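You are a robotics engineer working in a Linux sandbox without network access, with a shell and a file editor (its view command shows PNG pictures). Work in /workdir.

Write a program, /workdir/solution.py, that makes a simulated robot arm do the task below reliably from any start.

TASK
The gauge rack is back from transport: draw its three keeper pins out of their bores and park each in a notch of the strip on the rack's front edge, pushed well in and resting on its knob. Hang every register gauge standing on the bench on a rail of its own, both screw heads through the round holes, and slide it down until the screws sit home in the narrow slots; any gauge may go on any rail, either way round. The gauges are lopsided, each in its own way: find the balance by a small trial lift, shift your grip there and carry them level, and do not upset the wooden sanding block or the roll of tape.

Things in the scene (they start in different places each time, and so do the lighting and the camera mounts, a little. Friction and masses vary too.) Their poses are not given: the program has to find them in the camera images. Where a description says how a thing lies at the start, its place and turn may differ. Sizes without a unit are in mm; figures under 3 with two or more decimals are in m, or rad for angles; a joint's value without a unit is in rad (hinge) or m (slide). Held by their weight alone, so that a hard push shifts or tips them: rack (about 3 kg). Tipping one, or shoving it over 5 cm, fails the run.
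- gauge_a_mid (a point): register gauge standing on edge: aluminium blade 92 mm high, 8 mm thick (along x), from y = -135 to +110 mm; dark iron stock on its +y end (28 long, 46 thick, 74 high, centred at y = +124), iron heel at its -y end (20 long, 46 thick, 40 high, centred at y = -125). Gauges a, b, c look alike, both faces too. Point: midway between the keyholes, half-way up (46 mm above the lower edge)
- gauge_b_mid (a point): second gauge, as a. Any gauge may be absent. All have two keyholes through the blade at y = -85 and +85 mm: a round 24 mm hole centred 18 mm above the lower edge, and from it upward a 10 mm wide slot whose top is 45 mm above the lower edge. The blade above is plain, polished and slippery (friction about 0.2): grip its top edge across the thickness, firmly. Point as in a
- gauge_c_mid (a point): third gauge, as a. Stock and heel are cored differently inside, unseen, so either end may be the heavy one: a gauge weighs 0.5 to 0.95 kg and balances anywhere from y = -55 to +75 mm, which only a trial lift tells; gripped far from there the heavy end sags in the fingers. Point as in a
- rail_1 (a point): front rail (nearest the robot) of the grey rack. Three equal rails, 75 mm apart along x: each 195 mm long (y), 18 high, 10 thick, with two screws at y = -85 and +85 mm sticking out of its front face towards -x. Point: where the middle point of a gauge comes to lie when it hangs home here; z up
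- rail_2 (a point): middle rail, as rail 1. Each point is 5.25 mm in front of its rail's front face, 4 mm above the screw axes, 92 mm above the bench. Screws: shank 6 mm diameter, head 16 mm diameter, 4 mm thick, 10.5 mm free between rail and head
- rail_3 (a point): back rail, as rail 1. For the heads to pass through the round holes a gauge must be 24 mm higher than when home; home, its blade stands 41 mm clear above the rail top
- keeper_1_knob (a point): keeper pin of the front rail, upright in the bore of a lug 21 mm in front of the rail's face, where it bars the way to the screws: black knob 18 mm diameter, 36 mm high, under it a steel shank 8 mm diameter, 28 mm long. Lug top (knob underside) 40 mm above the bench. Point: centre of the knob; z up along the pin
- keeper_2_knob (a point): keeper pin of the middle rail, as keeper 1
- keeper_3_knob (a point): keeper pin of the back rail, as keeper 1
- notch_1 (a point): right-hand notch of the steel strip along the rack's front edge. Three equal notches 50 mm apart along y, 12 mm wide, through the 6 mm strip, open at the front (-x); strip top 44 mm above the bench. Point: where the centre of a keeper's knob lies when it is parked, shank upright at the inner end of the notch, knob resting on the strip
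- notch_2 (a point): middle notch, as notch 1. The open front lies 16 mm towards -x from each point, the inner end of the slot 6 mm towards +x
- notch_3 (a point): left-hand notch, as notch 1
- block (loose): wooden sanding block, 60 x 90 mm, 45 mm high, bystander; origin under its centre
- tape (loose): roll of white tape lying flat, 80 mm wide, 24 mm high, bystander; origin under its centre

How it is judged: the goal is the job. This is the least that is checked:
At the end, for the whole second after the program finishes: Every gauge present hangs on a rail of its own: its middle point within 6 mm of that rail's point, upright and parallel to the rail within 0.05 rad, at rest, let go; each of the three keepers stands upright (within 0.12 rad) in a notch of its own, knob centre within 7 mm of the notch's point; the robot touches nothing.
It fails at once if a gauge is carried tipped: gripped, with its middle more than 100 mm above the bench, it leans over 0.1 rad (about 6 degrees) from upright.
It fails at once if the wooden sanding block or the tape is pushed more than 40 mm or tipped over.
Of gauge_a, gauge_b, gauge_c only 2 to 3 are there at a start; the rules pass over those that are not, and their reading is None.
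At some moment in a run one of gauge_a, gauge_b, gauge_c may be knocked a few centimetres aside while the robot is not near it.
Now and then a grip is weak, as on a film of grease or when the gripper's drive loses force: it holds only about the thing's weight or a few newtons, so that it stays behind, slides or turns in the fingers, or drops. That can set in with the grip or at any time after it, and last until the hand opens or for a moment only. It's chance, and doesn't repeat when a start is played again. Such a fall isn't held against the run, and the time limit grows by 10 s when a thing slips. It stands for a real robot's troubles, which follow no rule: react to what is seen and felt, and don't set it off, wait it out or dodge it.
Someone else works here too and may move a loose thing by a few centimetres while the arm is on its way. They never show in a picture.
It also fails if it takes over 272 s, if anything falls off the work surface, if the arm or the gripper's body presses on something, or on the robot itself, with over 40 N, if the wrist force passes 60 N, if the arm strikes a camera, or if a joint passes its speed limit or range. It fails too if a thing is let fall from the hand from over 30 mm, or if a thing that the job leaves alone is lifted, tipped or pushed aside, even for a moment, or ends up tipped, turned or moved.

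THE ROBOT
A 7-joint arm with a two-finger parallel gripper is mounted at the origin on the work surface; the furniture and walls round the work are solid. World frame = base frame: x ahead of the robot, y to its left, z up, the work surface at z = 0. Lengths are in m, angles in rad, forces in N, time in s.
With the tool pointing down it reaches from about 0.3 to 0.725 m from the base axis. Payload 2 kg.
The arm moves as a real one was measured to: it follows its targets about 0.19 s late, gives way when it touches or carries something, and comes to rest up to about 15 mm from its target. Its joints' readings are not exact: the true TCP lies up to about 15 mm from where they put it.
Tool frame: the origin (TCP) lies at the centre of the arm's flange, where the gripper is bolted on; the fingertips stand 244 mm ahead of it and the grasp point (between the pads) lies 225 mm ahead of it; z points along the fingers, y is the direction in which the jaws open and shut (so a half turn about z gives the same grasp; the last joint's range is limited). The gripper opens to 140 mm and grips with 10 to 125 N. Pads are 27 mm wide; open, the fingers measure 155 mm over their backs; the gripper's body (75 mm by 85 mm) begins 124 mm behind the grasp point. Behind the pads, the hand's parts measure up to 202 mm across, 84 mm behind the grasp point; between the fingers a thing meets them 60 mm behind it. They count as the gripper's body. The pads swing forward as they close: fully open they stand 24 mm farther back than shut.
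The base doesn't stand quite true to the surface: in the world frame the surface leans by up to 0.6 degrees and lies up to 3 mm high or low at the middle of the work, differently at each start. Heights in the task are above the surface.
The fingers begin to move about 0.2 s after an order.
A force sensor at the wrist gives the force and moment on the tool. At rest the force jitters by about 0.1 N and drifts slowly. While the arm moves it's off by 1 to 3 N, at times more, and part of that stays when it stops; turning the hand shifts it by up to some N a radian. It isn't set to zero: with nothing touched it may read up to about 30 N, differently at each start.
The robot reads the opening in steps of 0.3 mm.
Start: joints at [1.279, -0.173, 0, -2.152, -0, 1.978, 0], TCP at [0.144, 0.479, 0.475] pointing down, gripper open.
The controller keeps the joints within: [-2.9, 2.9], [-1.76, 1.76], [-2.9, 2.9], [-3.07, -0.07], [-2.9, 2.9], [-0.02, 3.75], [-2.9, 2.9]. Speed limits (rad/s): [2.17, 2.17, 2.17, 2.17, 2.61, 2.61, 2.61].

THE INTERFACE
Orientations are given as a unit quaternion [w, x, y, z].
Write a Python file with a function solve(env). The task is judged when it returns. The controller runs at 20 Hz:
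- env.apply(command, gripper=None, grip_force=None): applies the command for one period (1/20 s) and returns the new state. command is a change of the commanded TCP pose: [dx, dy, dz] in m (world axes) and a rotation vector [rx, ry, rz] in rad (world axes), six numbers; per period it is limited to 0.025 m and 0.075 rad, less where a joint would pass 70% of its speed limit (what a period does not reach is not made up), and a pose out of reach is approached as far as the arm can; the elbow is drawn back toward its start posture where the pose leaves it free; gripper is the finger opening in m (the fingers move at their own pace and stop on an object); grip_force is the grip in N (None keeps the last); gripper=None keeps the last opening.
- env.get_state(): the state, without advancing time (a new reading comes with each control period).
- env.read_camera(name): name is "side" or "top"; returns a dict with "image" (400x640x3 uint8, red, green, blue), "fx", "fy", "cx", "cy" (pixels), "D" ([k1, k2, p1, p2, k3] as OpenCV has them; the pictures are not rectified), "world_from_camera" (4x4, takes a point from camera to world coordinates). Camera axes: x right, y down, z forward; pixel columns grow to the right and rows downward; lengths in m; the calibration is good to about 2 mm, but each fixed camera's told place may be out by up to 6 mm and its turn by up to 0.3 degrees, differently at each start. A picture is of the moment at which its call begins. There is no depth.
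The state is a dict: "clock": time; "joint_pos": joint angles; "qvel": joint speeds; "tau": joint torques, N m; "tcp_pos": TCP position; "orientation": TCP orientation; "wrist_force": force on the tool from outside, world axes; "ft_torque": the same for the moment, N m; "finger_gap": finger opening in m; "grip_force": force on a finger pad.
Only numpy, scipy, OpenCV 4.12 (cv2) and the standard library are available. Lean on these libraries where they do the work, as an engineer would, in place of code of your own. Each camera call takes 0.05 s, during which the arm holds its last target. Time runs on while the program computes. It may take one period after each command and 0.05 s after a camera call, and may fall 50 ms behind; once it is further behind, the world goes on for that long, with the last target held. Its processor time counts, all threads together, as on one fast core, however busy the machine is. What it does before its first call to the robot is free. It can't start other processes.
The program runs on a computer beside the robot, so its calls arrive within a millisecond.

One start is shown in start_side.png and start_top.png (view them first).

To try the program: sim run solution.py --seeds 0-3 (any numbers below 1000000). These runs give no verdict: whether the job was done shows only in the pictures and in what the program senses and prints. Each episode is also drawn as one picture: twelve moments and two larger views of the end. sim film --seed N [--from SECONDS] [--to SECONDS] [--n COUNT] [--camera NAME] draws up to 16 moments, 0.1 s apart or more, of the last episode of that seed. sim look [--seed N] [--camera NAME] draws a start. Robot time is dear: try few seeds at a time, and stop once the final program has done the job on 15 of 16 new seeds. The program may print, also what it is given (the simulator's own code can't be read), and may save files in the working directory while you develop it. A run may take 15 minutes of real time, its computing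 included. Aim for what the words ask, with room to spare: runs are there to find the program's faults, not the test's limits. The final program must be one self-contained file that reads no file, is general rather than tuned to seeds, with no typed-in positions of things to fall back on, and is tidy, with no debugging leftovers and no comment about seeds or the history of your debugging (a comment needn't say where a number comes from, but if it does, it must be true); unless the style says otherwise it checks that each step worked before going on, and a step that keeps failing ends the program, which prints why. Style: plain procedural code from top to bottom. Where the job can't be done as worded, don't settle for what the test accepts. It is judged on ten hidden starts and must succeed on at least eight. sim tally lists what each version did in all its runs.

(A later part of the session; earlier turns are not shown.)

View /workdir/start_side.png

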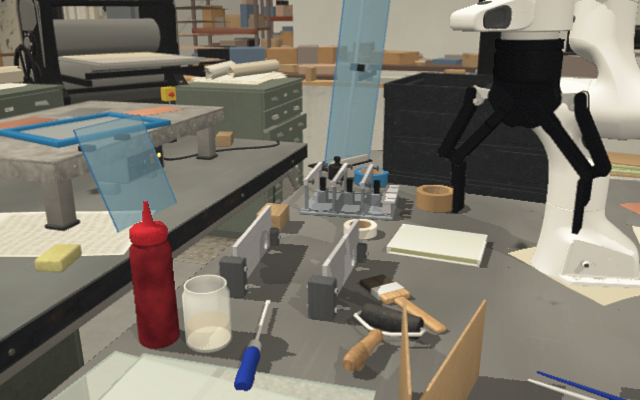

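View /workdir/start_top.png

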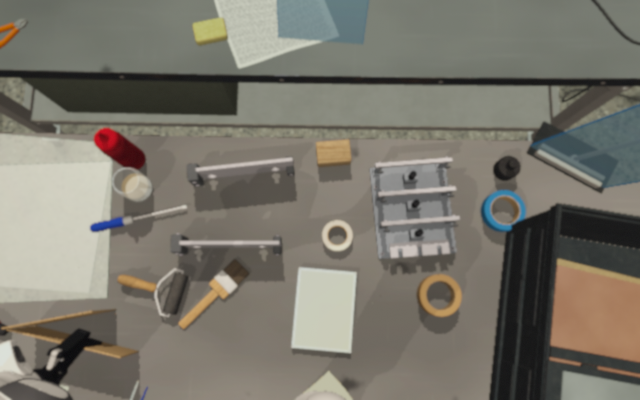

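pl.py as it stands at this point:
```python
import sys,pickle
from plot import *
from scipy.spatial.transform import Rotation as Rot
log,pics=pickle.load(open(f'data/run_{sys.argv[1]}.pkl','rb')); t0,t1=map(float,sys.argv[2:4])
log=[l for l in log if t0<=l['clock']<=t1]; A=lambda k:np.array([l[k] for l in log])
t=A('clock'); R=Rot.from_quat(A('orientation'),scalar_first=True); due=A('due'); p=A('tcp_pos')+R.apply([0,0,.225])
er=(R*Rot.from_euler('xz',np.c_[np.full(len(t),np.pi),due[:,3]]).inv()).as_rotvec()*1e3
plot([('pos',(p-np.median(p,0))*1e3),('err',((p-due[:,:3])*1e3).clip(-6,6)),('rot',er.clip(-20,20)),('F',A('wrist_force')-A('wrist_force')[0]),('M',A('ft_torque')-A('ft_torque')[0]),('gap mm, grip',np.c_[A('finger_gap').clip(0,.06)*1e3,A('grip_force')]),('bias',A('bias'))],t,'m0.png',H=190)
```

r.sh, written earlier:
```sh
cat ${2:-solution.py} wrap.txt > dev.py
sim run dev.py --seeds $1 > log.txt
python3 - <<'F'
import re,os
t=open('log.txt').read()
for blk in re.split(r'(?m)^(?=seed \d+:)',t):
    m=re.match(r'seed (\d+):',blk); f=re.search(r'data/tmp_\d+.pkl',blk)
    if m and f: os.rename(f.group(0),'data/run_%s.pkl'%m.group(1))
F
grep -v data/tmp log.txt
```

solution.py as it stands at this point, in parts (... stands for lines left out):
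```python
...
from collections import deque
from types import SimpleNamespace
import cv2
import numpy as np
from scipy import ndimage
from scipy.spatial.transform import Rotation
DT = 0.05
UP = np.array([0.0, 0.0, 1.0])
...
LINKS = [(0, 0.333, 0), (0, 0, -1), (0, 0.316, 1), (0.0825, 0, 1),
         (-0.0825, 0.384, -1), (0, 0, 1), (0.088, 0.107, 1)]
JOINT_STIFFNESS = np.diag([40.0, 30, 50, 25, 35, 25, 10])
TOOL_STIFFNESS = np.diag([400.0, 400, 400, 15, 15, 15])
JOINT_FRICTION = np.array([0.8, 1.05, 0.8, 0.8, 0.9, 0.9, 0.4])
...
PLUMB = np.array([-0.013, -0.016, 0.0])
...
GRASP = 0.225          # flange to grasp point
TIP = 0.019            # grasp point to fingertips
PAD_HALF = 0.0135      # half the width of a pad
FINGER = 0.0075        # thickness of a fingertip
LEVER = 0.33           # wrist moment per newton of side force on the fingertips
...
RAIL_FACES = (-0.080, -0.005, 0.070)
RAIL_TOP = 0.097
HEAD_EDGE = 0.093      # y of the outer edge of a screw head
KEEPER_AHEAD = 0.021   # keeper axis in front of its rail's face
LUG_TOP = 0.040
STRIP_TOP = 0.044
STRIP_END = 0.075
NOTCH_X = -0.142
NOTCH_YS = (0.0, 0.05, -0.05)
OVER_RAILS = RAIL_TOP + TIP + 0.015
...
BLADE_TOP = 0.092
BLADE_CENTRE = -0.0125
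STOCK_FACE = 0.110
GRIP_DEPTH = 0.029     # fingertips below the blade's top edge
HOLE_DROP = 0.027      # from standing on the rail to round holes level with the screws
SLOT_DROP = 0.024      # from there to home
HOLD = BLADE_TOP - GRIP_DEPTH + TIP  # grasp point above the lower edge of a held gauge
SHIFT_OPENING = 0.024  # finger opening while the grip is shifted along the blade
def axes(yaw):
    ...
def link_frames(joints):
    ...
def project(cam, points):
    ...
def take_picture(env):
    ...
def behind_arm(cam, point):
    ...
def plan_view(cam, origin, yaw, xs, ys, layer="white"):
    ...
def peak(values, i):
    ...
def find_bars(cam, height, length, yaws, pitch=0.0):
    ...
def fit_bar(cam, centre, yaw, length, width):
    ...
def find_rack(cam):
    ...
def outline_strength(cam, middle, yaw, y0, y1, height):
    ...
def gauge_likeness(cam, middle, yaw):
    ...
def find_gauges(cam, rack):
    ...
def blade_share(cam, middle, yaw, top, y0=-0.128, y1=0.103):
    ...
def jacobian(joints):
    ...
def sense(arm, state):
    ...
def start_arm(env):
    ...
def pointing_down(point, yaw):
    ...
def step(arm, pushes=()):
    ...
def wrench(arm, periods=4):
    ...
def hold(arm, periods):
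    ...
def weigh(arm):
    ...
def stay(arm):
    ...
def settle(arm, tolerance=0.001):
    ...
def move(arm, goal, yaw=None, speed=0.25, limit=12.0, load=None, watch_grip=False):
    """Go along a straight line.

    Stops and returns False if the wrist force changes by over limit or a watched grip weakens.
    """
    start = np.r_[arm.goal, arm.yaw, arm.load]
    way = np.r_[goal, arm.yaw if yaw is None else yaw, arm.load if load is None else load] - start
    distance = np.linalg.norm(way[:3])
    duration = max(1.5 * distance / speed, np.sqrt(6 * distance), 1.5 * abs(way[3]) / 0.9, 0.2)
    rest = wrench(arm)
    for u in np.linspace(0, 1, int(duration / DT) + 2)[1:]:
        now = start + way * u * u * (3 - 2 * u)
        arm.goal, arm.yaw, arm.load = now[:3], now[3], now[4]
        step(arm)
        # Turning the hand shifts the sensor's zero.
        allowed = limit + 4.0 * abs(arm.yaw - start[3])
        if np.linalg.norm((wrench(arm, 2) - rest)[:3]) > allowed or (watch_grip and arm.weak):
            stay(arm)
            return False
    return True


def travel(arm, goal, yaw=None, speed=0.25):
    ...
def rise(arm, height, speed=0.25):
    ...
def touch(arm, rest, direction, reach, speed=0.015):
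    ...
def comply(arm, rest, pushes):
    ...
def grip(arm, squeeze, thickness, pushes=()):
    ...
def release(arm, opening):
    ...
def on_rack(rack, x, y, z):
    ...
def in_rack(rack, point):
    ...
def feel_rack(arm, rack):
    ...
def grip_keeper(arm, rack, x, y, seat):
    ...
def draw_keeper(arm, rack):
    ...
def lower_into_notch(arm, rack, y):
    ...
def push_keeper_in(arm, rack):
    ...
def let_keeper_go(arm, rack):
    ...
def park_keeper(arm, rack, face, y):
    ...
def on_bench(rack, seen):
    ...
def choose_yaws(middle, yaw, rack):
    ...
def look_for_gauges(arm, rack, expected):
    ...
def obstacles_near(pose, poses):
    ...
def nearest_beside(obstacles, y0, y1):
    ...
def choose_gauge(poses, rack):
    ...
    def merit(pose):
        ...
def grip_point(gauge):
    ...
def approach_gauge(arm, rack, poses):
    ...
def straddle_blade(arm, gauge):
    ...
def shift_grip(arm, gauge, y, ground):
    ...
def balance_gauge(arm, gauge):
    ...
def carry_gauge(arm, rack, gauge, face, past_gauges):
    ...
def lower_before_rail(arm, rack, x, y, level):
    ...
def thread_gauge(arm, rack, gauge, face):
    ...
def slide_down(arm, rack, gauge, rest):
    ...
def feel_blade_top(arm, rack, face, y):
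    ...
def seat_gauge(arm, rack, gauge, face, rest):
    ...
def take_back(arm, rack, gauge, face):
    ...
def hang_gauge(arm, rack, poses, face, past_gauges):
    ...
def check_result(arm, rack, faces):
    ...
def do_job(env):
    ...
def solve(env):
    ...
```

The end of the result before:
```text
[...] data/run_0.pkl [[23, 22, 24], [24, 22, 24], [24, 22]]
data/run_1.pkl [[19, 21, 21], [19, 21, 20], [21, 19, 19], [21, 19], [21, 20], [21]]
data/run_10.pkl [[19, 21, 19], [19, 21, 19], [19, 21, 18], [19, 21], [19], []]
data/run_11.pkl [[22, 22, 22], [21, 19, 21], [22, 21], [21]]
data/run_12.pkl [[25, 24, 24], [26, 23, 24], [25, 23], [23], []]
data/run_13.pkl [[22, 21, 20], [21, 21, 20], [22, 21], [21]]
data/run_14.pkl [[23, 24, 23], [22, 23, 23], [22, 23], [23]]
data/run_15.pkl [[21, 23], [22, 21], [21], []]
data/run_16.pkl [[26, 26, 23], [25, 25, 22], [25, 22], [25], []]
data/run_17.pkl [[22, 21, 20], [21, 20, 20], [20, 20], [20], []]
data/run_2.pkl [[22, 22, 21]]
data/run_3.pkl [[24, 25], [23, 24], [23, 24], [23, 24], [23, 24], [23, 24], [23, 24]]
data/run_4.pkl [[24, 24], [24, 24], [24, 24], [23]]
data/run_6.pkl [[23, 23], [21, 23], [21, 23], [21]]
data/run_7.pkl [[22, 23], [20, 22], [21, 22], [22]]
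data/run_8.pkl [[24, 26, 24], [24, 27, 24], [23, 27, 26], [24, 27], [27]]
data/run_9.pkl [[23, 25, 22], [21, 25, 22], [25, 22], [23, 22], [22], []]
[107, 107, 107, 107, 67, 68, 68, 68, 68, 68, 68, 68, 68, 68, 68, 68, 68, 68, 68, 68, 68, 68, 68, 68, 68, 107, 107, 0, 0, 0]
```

```bash
cd /workdir; python3 - <<'E'
s=open('inj.txt').read()
s=s.replace("        return env.apply(c,o,10. if st['weak'] else f)\n","""        if st['weak'] and st['drop']>0: st['drop']-=1; o=0.0095 if f>100 else 0.02
        r=env.apply(c,o,f)
        return dict(r,grip_force=min(r['grip_force'],10.)) if st['weak'] else r
""").replace("def later(t): st['at']=","def later(t,drop=0): st['drop']=drop; st['at']=")
s=s.replace("k==3 and later(1.8))","k==3 and later(1.8,8))\n        hook('lower_into_notch',lambda k,*a: k==2 and later(1.5))")
s=s.replace("    _s0(","""    if MODE==3:
        hook('carry_gauge',lambda k,*a: k==1 and later(2.5) or k==3 and later(.5,8))
        hook('slide_down',lambda k,*a: k==1 and later(0,8))
        hook('draw_keeper',lambda k,*a: k==1 and later(.5,8))
    _s0(""")
open('inj.txt','w').write(s)
E
(cat src.py; echo MODE=2; cat inj.txt) > t.py;  bash r.sh 3 t.py | grep -v -E "across|knob|notch 0 .*False|end .*True False"; (cat src.py; echo MODE=3; cat inj.txt) > t.py;  bash r.sh 4 t.py | grep -v -E "across|knob|notch 0 .*False|end .*True False"
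```

```text
seed 3: ran (177.65 s, 0.75 s of it while the program computed)
  peaks (forces smoothed over 0.04 s; joint_speed as a share of its limit): {'wrist_N': 18.14, 'joint_speed': 0.47}; upsets: ['gauge_a was moved 25 mm at 1.5 s', 'gauge_c knocked at 33.3 s']
  printed:
    15.7 rack felt [ 3.3 -2.6 -1.5] mm from where it was seen
    28.9 keeper parked
    35.4 INJECT weak
    38.9 notch 0 [ 0.0009 -0.0005 -0.0012] True
    39.9 the keeper is not well in; gripping again
    46.8 keeper parked
    61.9 keeper parked
    66.2 share 0.2978723404255319 [0.5142 0.2555 0.    ] 2.7269752617623215 0.06
    72.8 trial lift: 6.6 N, balance +11 mm from the grip
    77.0 trial lift: 7.0 N, balance +2 mm from the grip
    84.0 rail top 0.0010582777807098126
    88.8 y corr 0.01605379041746537
    92.0 in -0.017593265068932915 [-0.018  -0.0001 -0.0018] -0.00656423037205478
    95.7 in -0.01755157704254961 [-0.018  -0.0004 -0.0044] -0.009034870994288235
    99.3 in -0.017375985478700343 [-0.0178  0.0037 -0.0017] -0.006399581934367626
    102.2 in -0.017693392871813266 [-0.018  -0.0033 -0.0013] -0.00823039310712792
    105.8 in -0.017617599414025235 [-0.0179  0.      0.0015] -0.007278259047461821
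    105.8 the gauge slipped or would not go on; starting afresh
    105.8 False 0.004424 [-0.0229 -0.0361  0.1546]
    120.1 share 0.2978723404255319 [0.5117 0.2547 0.    ] 2.7274840481380496 0.06
    126.7 trial lift: 6.6 N, balance +9 mm from the grip
    130.8 trial lift: 6.6 N, balance +4 mm from the grip
    137.9 rail top 0.000966151866511597
    142.7 y corr 0.004933959000005653
    147.6 in -0.0032344638268534806 [-0.0034  0.0001 -0.0015] -0.006707908969397991
    149.8 home 0.024835505707916233 False
    150.1 gauge hung
    154.6 share 0.574468085106383 [0.412  0.2488 0.    ] -0.043886753407696856 0.06
    157.8 aside [ 0.0031 -0.0001  0.    ] 0.22027383693664526
    161.3 trial lift: 6.8 N, balance +38 mm from the grip
    166.3 trial lift: 7.1 N, balance -2 mm from the grip
    168.1 INJECT weak
    168.2 the gauge slipped or would not go on; starting afresh
    168.2 True 0.004424 [-0.1257  0.4105  0.2024]
    176.2 stopped: a gauge neither hangs on a rail nor stands upright on the bench
seed 3 drawn, picture: /workdir/pics/film_50_3.png
1 run
seed 4: ran (151.09 s, 0.74 s of it while the program computed)
  peaks (forces smoothed over 0.04 s; joint_speed as a share of its limit): {'wrist_N': 17.64, 'joint_speed': 0.43}
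  printed:
    15.1 rack felt [ 9.7 -9.8  6.3] mm from where it was seen
    19.2 INJECT weak
    19.9 the keeper did not come along; gripping again
    33.3 keeper parked
    46.8 keeper parked
    61.9 keeper parked
    66.5 share 0.2127659574468085 [0.5382 0.1446 0.    ] 3.0045107250468797 0.06
    73.1 trial lift: 6.9 N, balance +25 mm from the grip
    77.5 trial lift: 7.2 N, balance +1 mm from the grip
    80.0 INJECT weak
    80.1 the gauge slipped or would not go on; starting afresh
    80.1 True 0.004424 [-0.0243  0.0744  0.2021]
    90.5 share 0.23404255319148937 [0.5387 0.1439 0.    ] 3.001786061721082 0.06
    97.0 trial lift: 7.2 N, balance +21 mm from the grip
    101.3 trial lift: 7.0 N, balance +5 mm from the grip
    107.6 rail top 0.0018021250209951795
    112.8 y corr -0.0018147728072402912
    117.3 in -0.0033249212277248084 [-0.0034  0.0002 -0.0018] 0.0003587709715471288
    117.4 INJECT weak
    117.7 home -0.0017404660719579634 True
    122.5 blade top -0.00037955196053204854
    122.5 gauge hung
    126.7 share 0.3404255319148936 [0.6374 0.2665 0.    ] 3.349687274496236 0.06
    133.3 trial lift: 6.4 N, balance -48 mm from the grip
    137.8 trial lift: 6.4 N, balance +1 mm from the grip
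    138.4 INJECT weak
    138.4 the gauge slipped or would not go on; starting afresh
    138.4 True 0.004424 [-0.011   0.5639  0.1441]
    149.6 stopped: a gauge neither hangs on a rail nor stands upright on the bench
seed 4 drawn, picture: /workdir/pics/film_51_4.png
1 run
```

```bash
cd /workdir; sim film --seed 3 --from 167.8 --to 170.5 --n 8; sim film --seed 4 --from 138.2 --to 143 --n 8;  python3 - <<'E'
import pickle,cv2,numpy as np
ims=[]
for s in (3,4):
    log,pics=pickle.load(open(f'data/run_{s}.pkl','rb'))
    ims.append(np.hstack([cv2.resize(pics[-2][2]['image'][100:330,130:530,::-1],None,fx=2,fy=2),cv2.resize(pics[-1][2]['image'][130:360,100:500,::-1],None,fx=2,fy=2)]))
cv2.imwrite('m0.png',np.vstack(ims))
E
```

View /workdir/m0.png

```text
picture: /workdir/pics/part_2_3.png
picture: /workdir/pics/part_3_4.png
```

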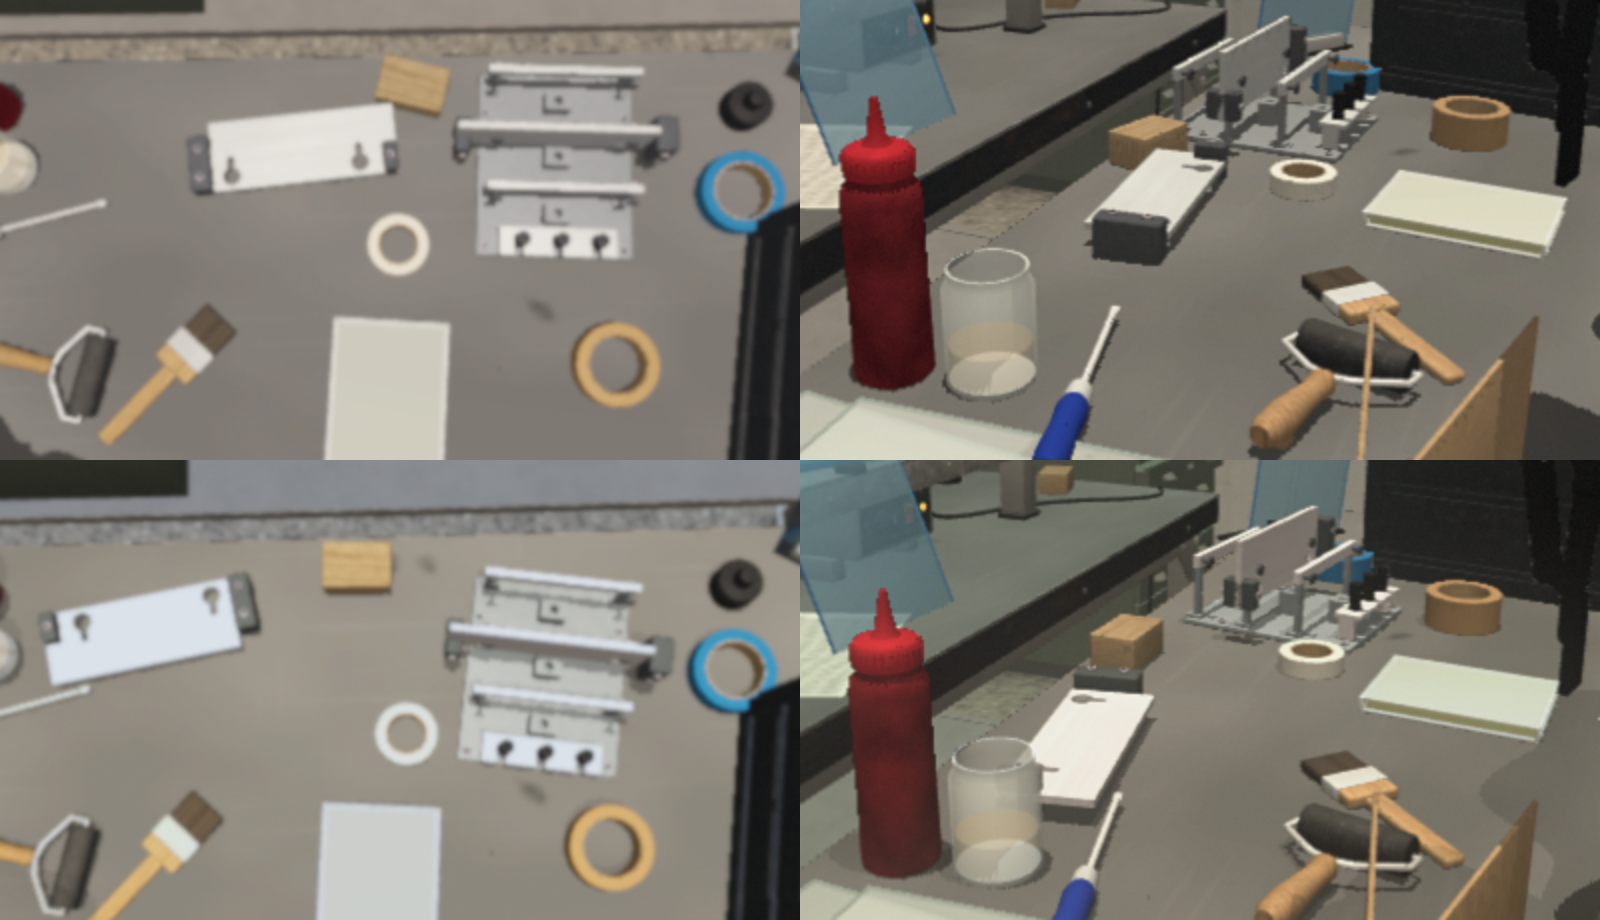

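View /workdir/pics/part_3_4.png

View /workdir/pics/part_2_3.png

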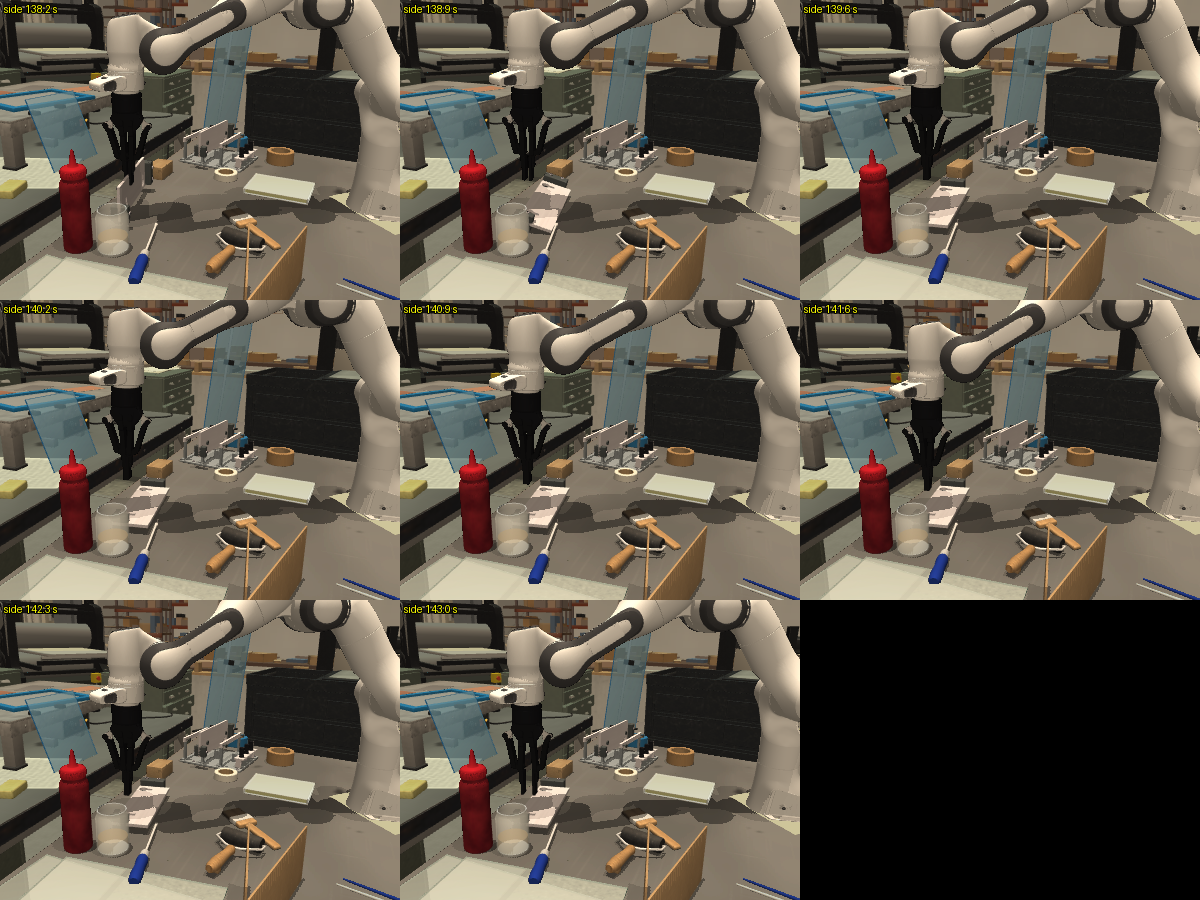

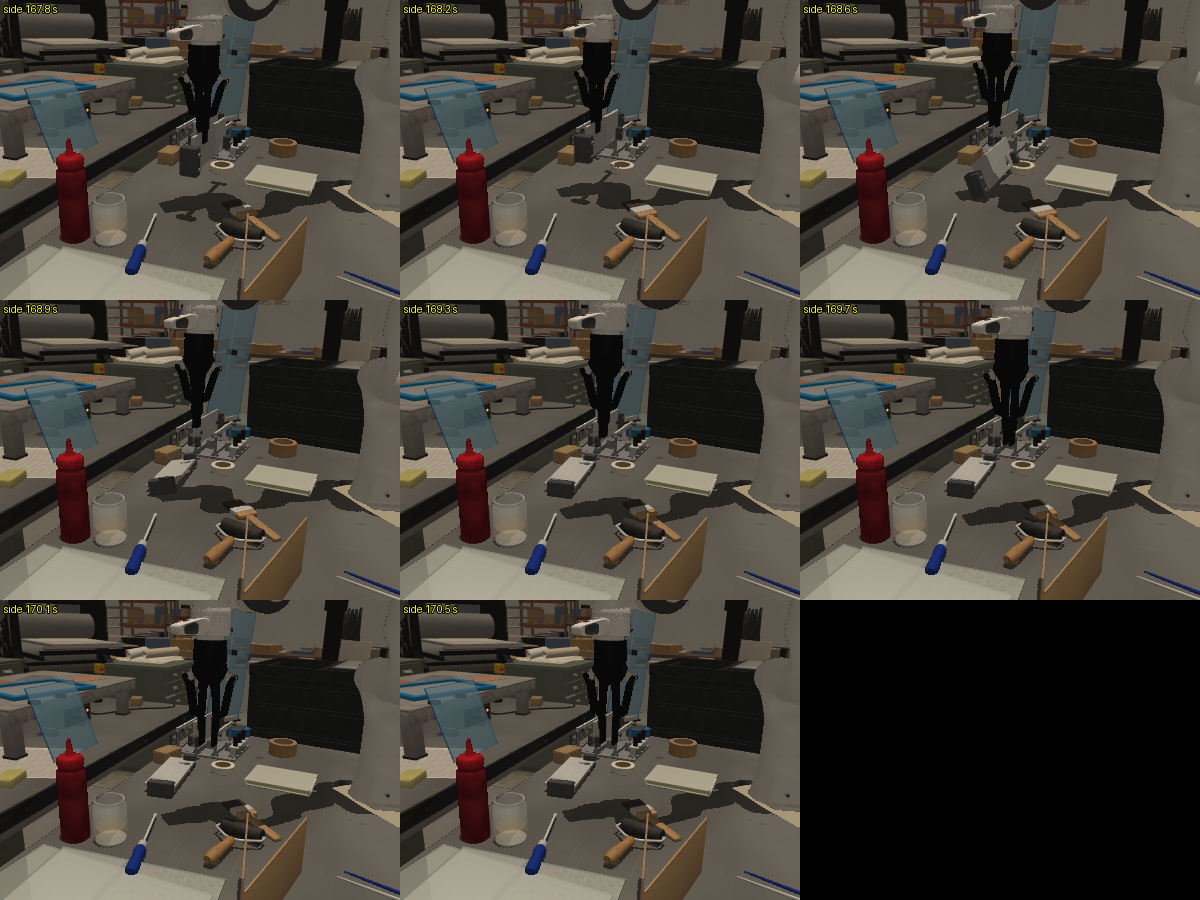

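```bash
cd /workdir; python3 - <<'E'
s=open('src.py').read()
def rep(a,b):
    global s
    assert s.count(a)==1,(s.count(a),a)
    s=s.replace(a,b)
rep('''        # Turning the hand shifts the sensor's zero.
        allowed = limit + 4.0 * abs(arm.yaw - start[3])
        if np.linalg.norm((wrench(arm, 2) - rest)[:3]) > allowed or (watch_grip and arm.weak):
''','''        if watch_grip and arm.weak:
            hold(arm, 8)  # come to rest without a jerk
            return False
        # Turning the hand shifts the sensor's zero.
        if np.linalg.norm((wrench(arm, 2) - rest)[:3]) > limit + 4.0 * abs(arm.yaw - start[3]):
''')
open('src.py','w').write(s)
s=open('inj.txt').read()
s=s.replace("    _s0(","""    if MODE==4:
        def ob(k,arm,gauge,y,gr):
            if k==1: gauge.obstacles=np.vstack([gauge.obstacles,[[0.012,y]]])
            if k==2: gauge.obstacles=np.vstack([gauge.obstacles,[[0.012,(y+gauge.grip_y)/2-np.sign(y-gauge.grip_y)*.01]]])
        hook('shift_grip',ob)
        sd,fb=g['slide_down'],g['feel_blade_top']; c=[0,0]
        def sd2(*a): c[0]+=1; return sd(*a) and c[0]>1
        def fb2(*a): c[1]+=1; return fb(*a)+(.006 if c[1]==1 else 0)
        g['slide_down'],g['feel_blade_top']=sd2,fb2
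    _s0(""")
open('inj.txt','w').write(s)
E
python3 pl.py 9 160 176; python3 - <<'E'
import pickle,cv2,numpy as np
ims=[]
for s in (9,12,15,16,17,10):
    log,pics=pickle.load(open(f'data/run_{s}.pkl','rb'))
    a,b=[pics[k][2]['image'][120:310,270:500].astype(int) for k in (0,-2)]
    ims.append(cv2.resize(np.dstack([a[...,1],a[...,1],b[...,1]]).astype(np.uint8),None,fx=2.5,fy=2.5))
cv2.imwrite('m1.png',np.vstack([np.hstack(ims[:3]),np.hstack(ims[3:])]))
E
(cat src.py; echo MODE=4; cat inj.txt) > t.py;  bash r.sh 7 t.py | grep -v -E "across|knob|notch 0 .*False|end .*True False"
```

View /workdir/m0.png

View /workdir/m1.png

```text
seed 7: ran (152.71 s, 0.66 s of it while the program computed)
  peaks (forces smoothed over 0.04 s; joint_speed as a share of its limit): {'wrist_N': 16.97, 'joint_speed': 0.51}; upsets: ['gauge_a knocked at 30.2 s']
  printed:
    14.8 rack felt [ 1.8 -7.   1.4] mm from where it was seen
    27.8 keeper parked
    41.5 keeper parked
    45.8 the keeper did not come along; gripping again
    60.1 keeper parked
    64.2 share 0.06382978723404255 [0.5063 0.1277 0.    ] 3.50603078224984 0.06
    75.2 trial lift: 5.9 N, balance -46 mm from the grip
    76.3 made room -0.013392582166075237
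    81.0 trial lift: 6.2 N, balance +4 mm from the grip
    86.4 rail top -0.0016260355792348108
    91.6 y corr 0.0007619576355151758
    95.8 in -0.002907964745336945 [-0.0031 -0.0002 -0.001 ] -0.0028414944875394532
    98.0 home 0.024419013158200747 False
    103.0 blade top 0.001352044662521673
    103.0 the gauge is not home; gripping again
    106.2 home 0.01642858539619904 False
    111.0 blade top 0.0013086932647798644
    111.0 gauge hung
    115.4 share 0.40425531914893614 [0.4937 0.2682 0.    ] 0.7703077051883279 0.06
    118.6 aside [0.0022 0.0022 0.    ] 1.1153277980273109
    122.3 trial lift: 7.6 N, balance +46 mm from the grip
    128.8 trial lift: 7.8 N, balance +0 mm from the grip
    135.8 rail top -0.003251515040053235
    140.9 y corr -0.002190312557609292
    144.7 in -0.002577467414958165 [-0.0027 -0.0002 -0.0007] -0.0019977812049281063
    146.9 home 0.024573879815168162 False
    147.3 gauge hung
    151.2 done: three keepers parked, 2 gauges hung
seed 7 drawn, picture: /workdir/pics/film_52_7.png
1 run
```

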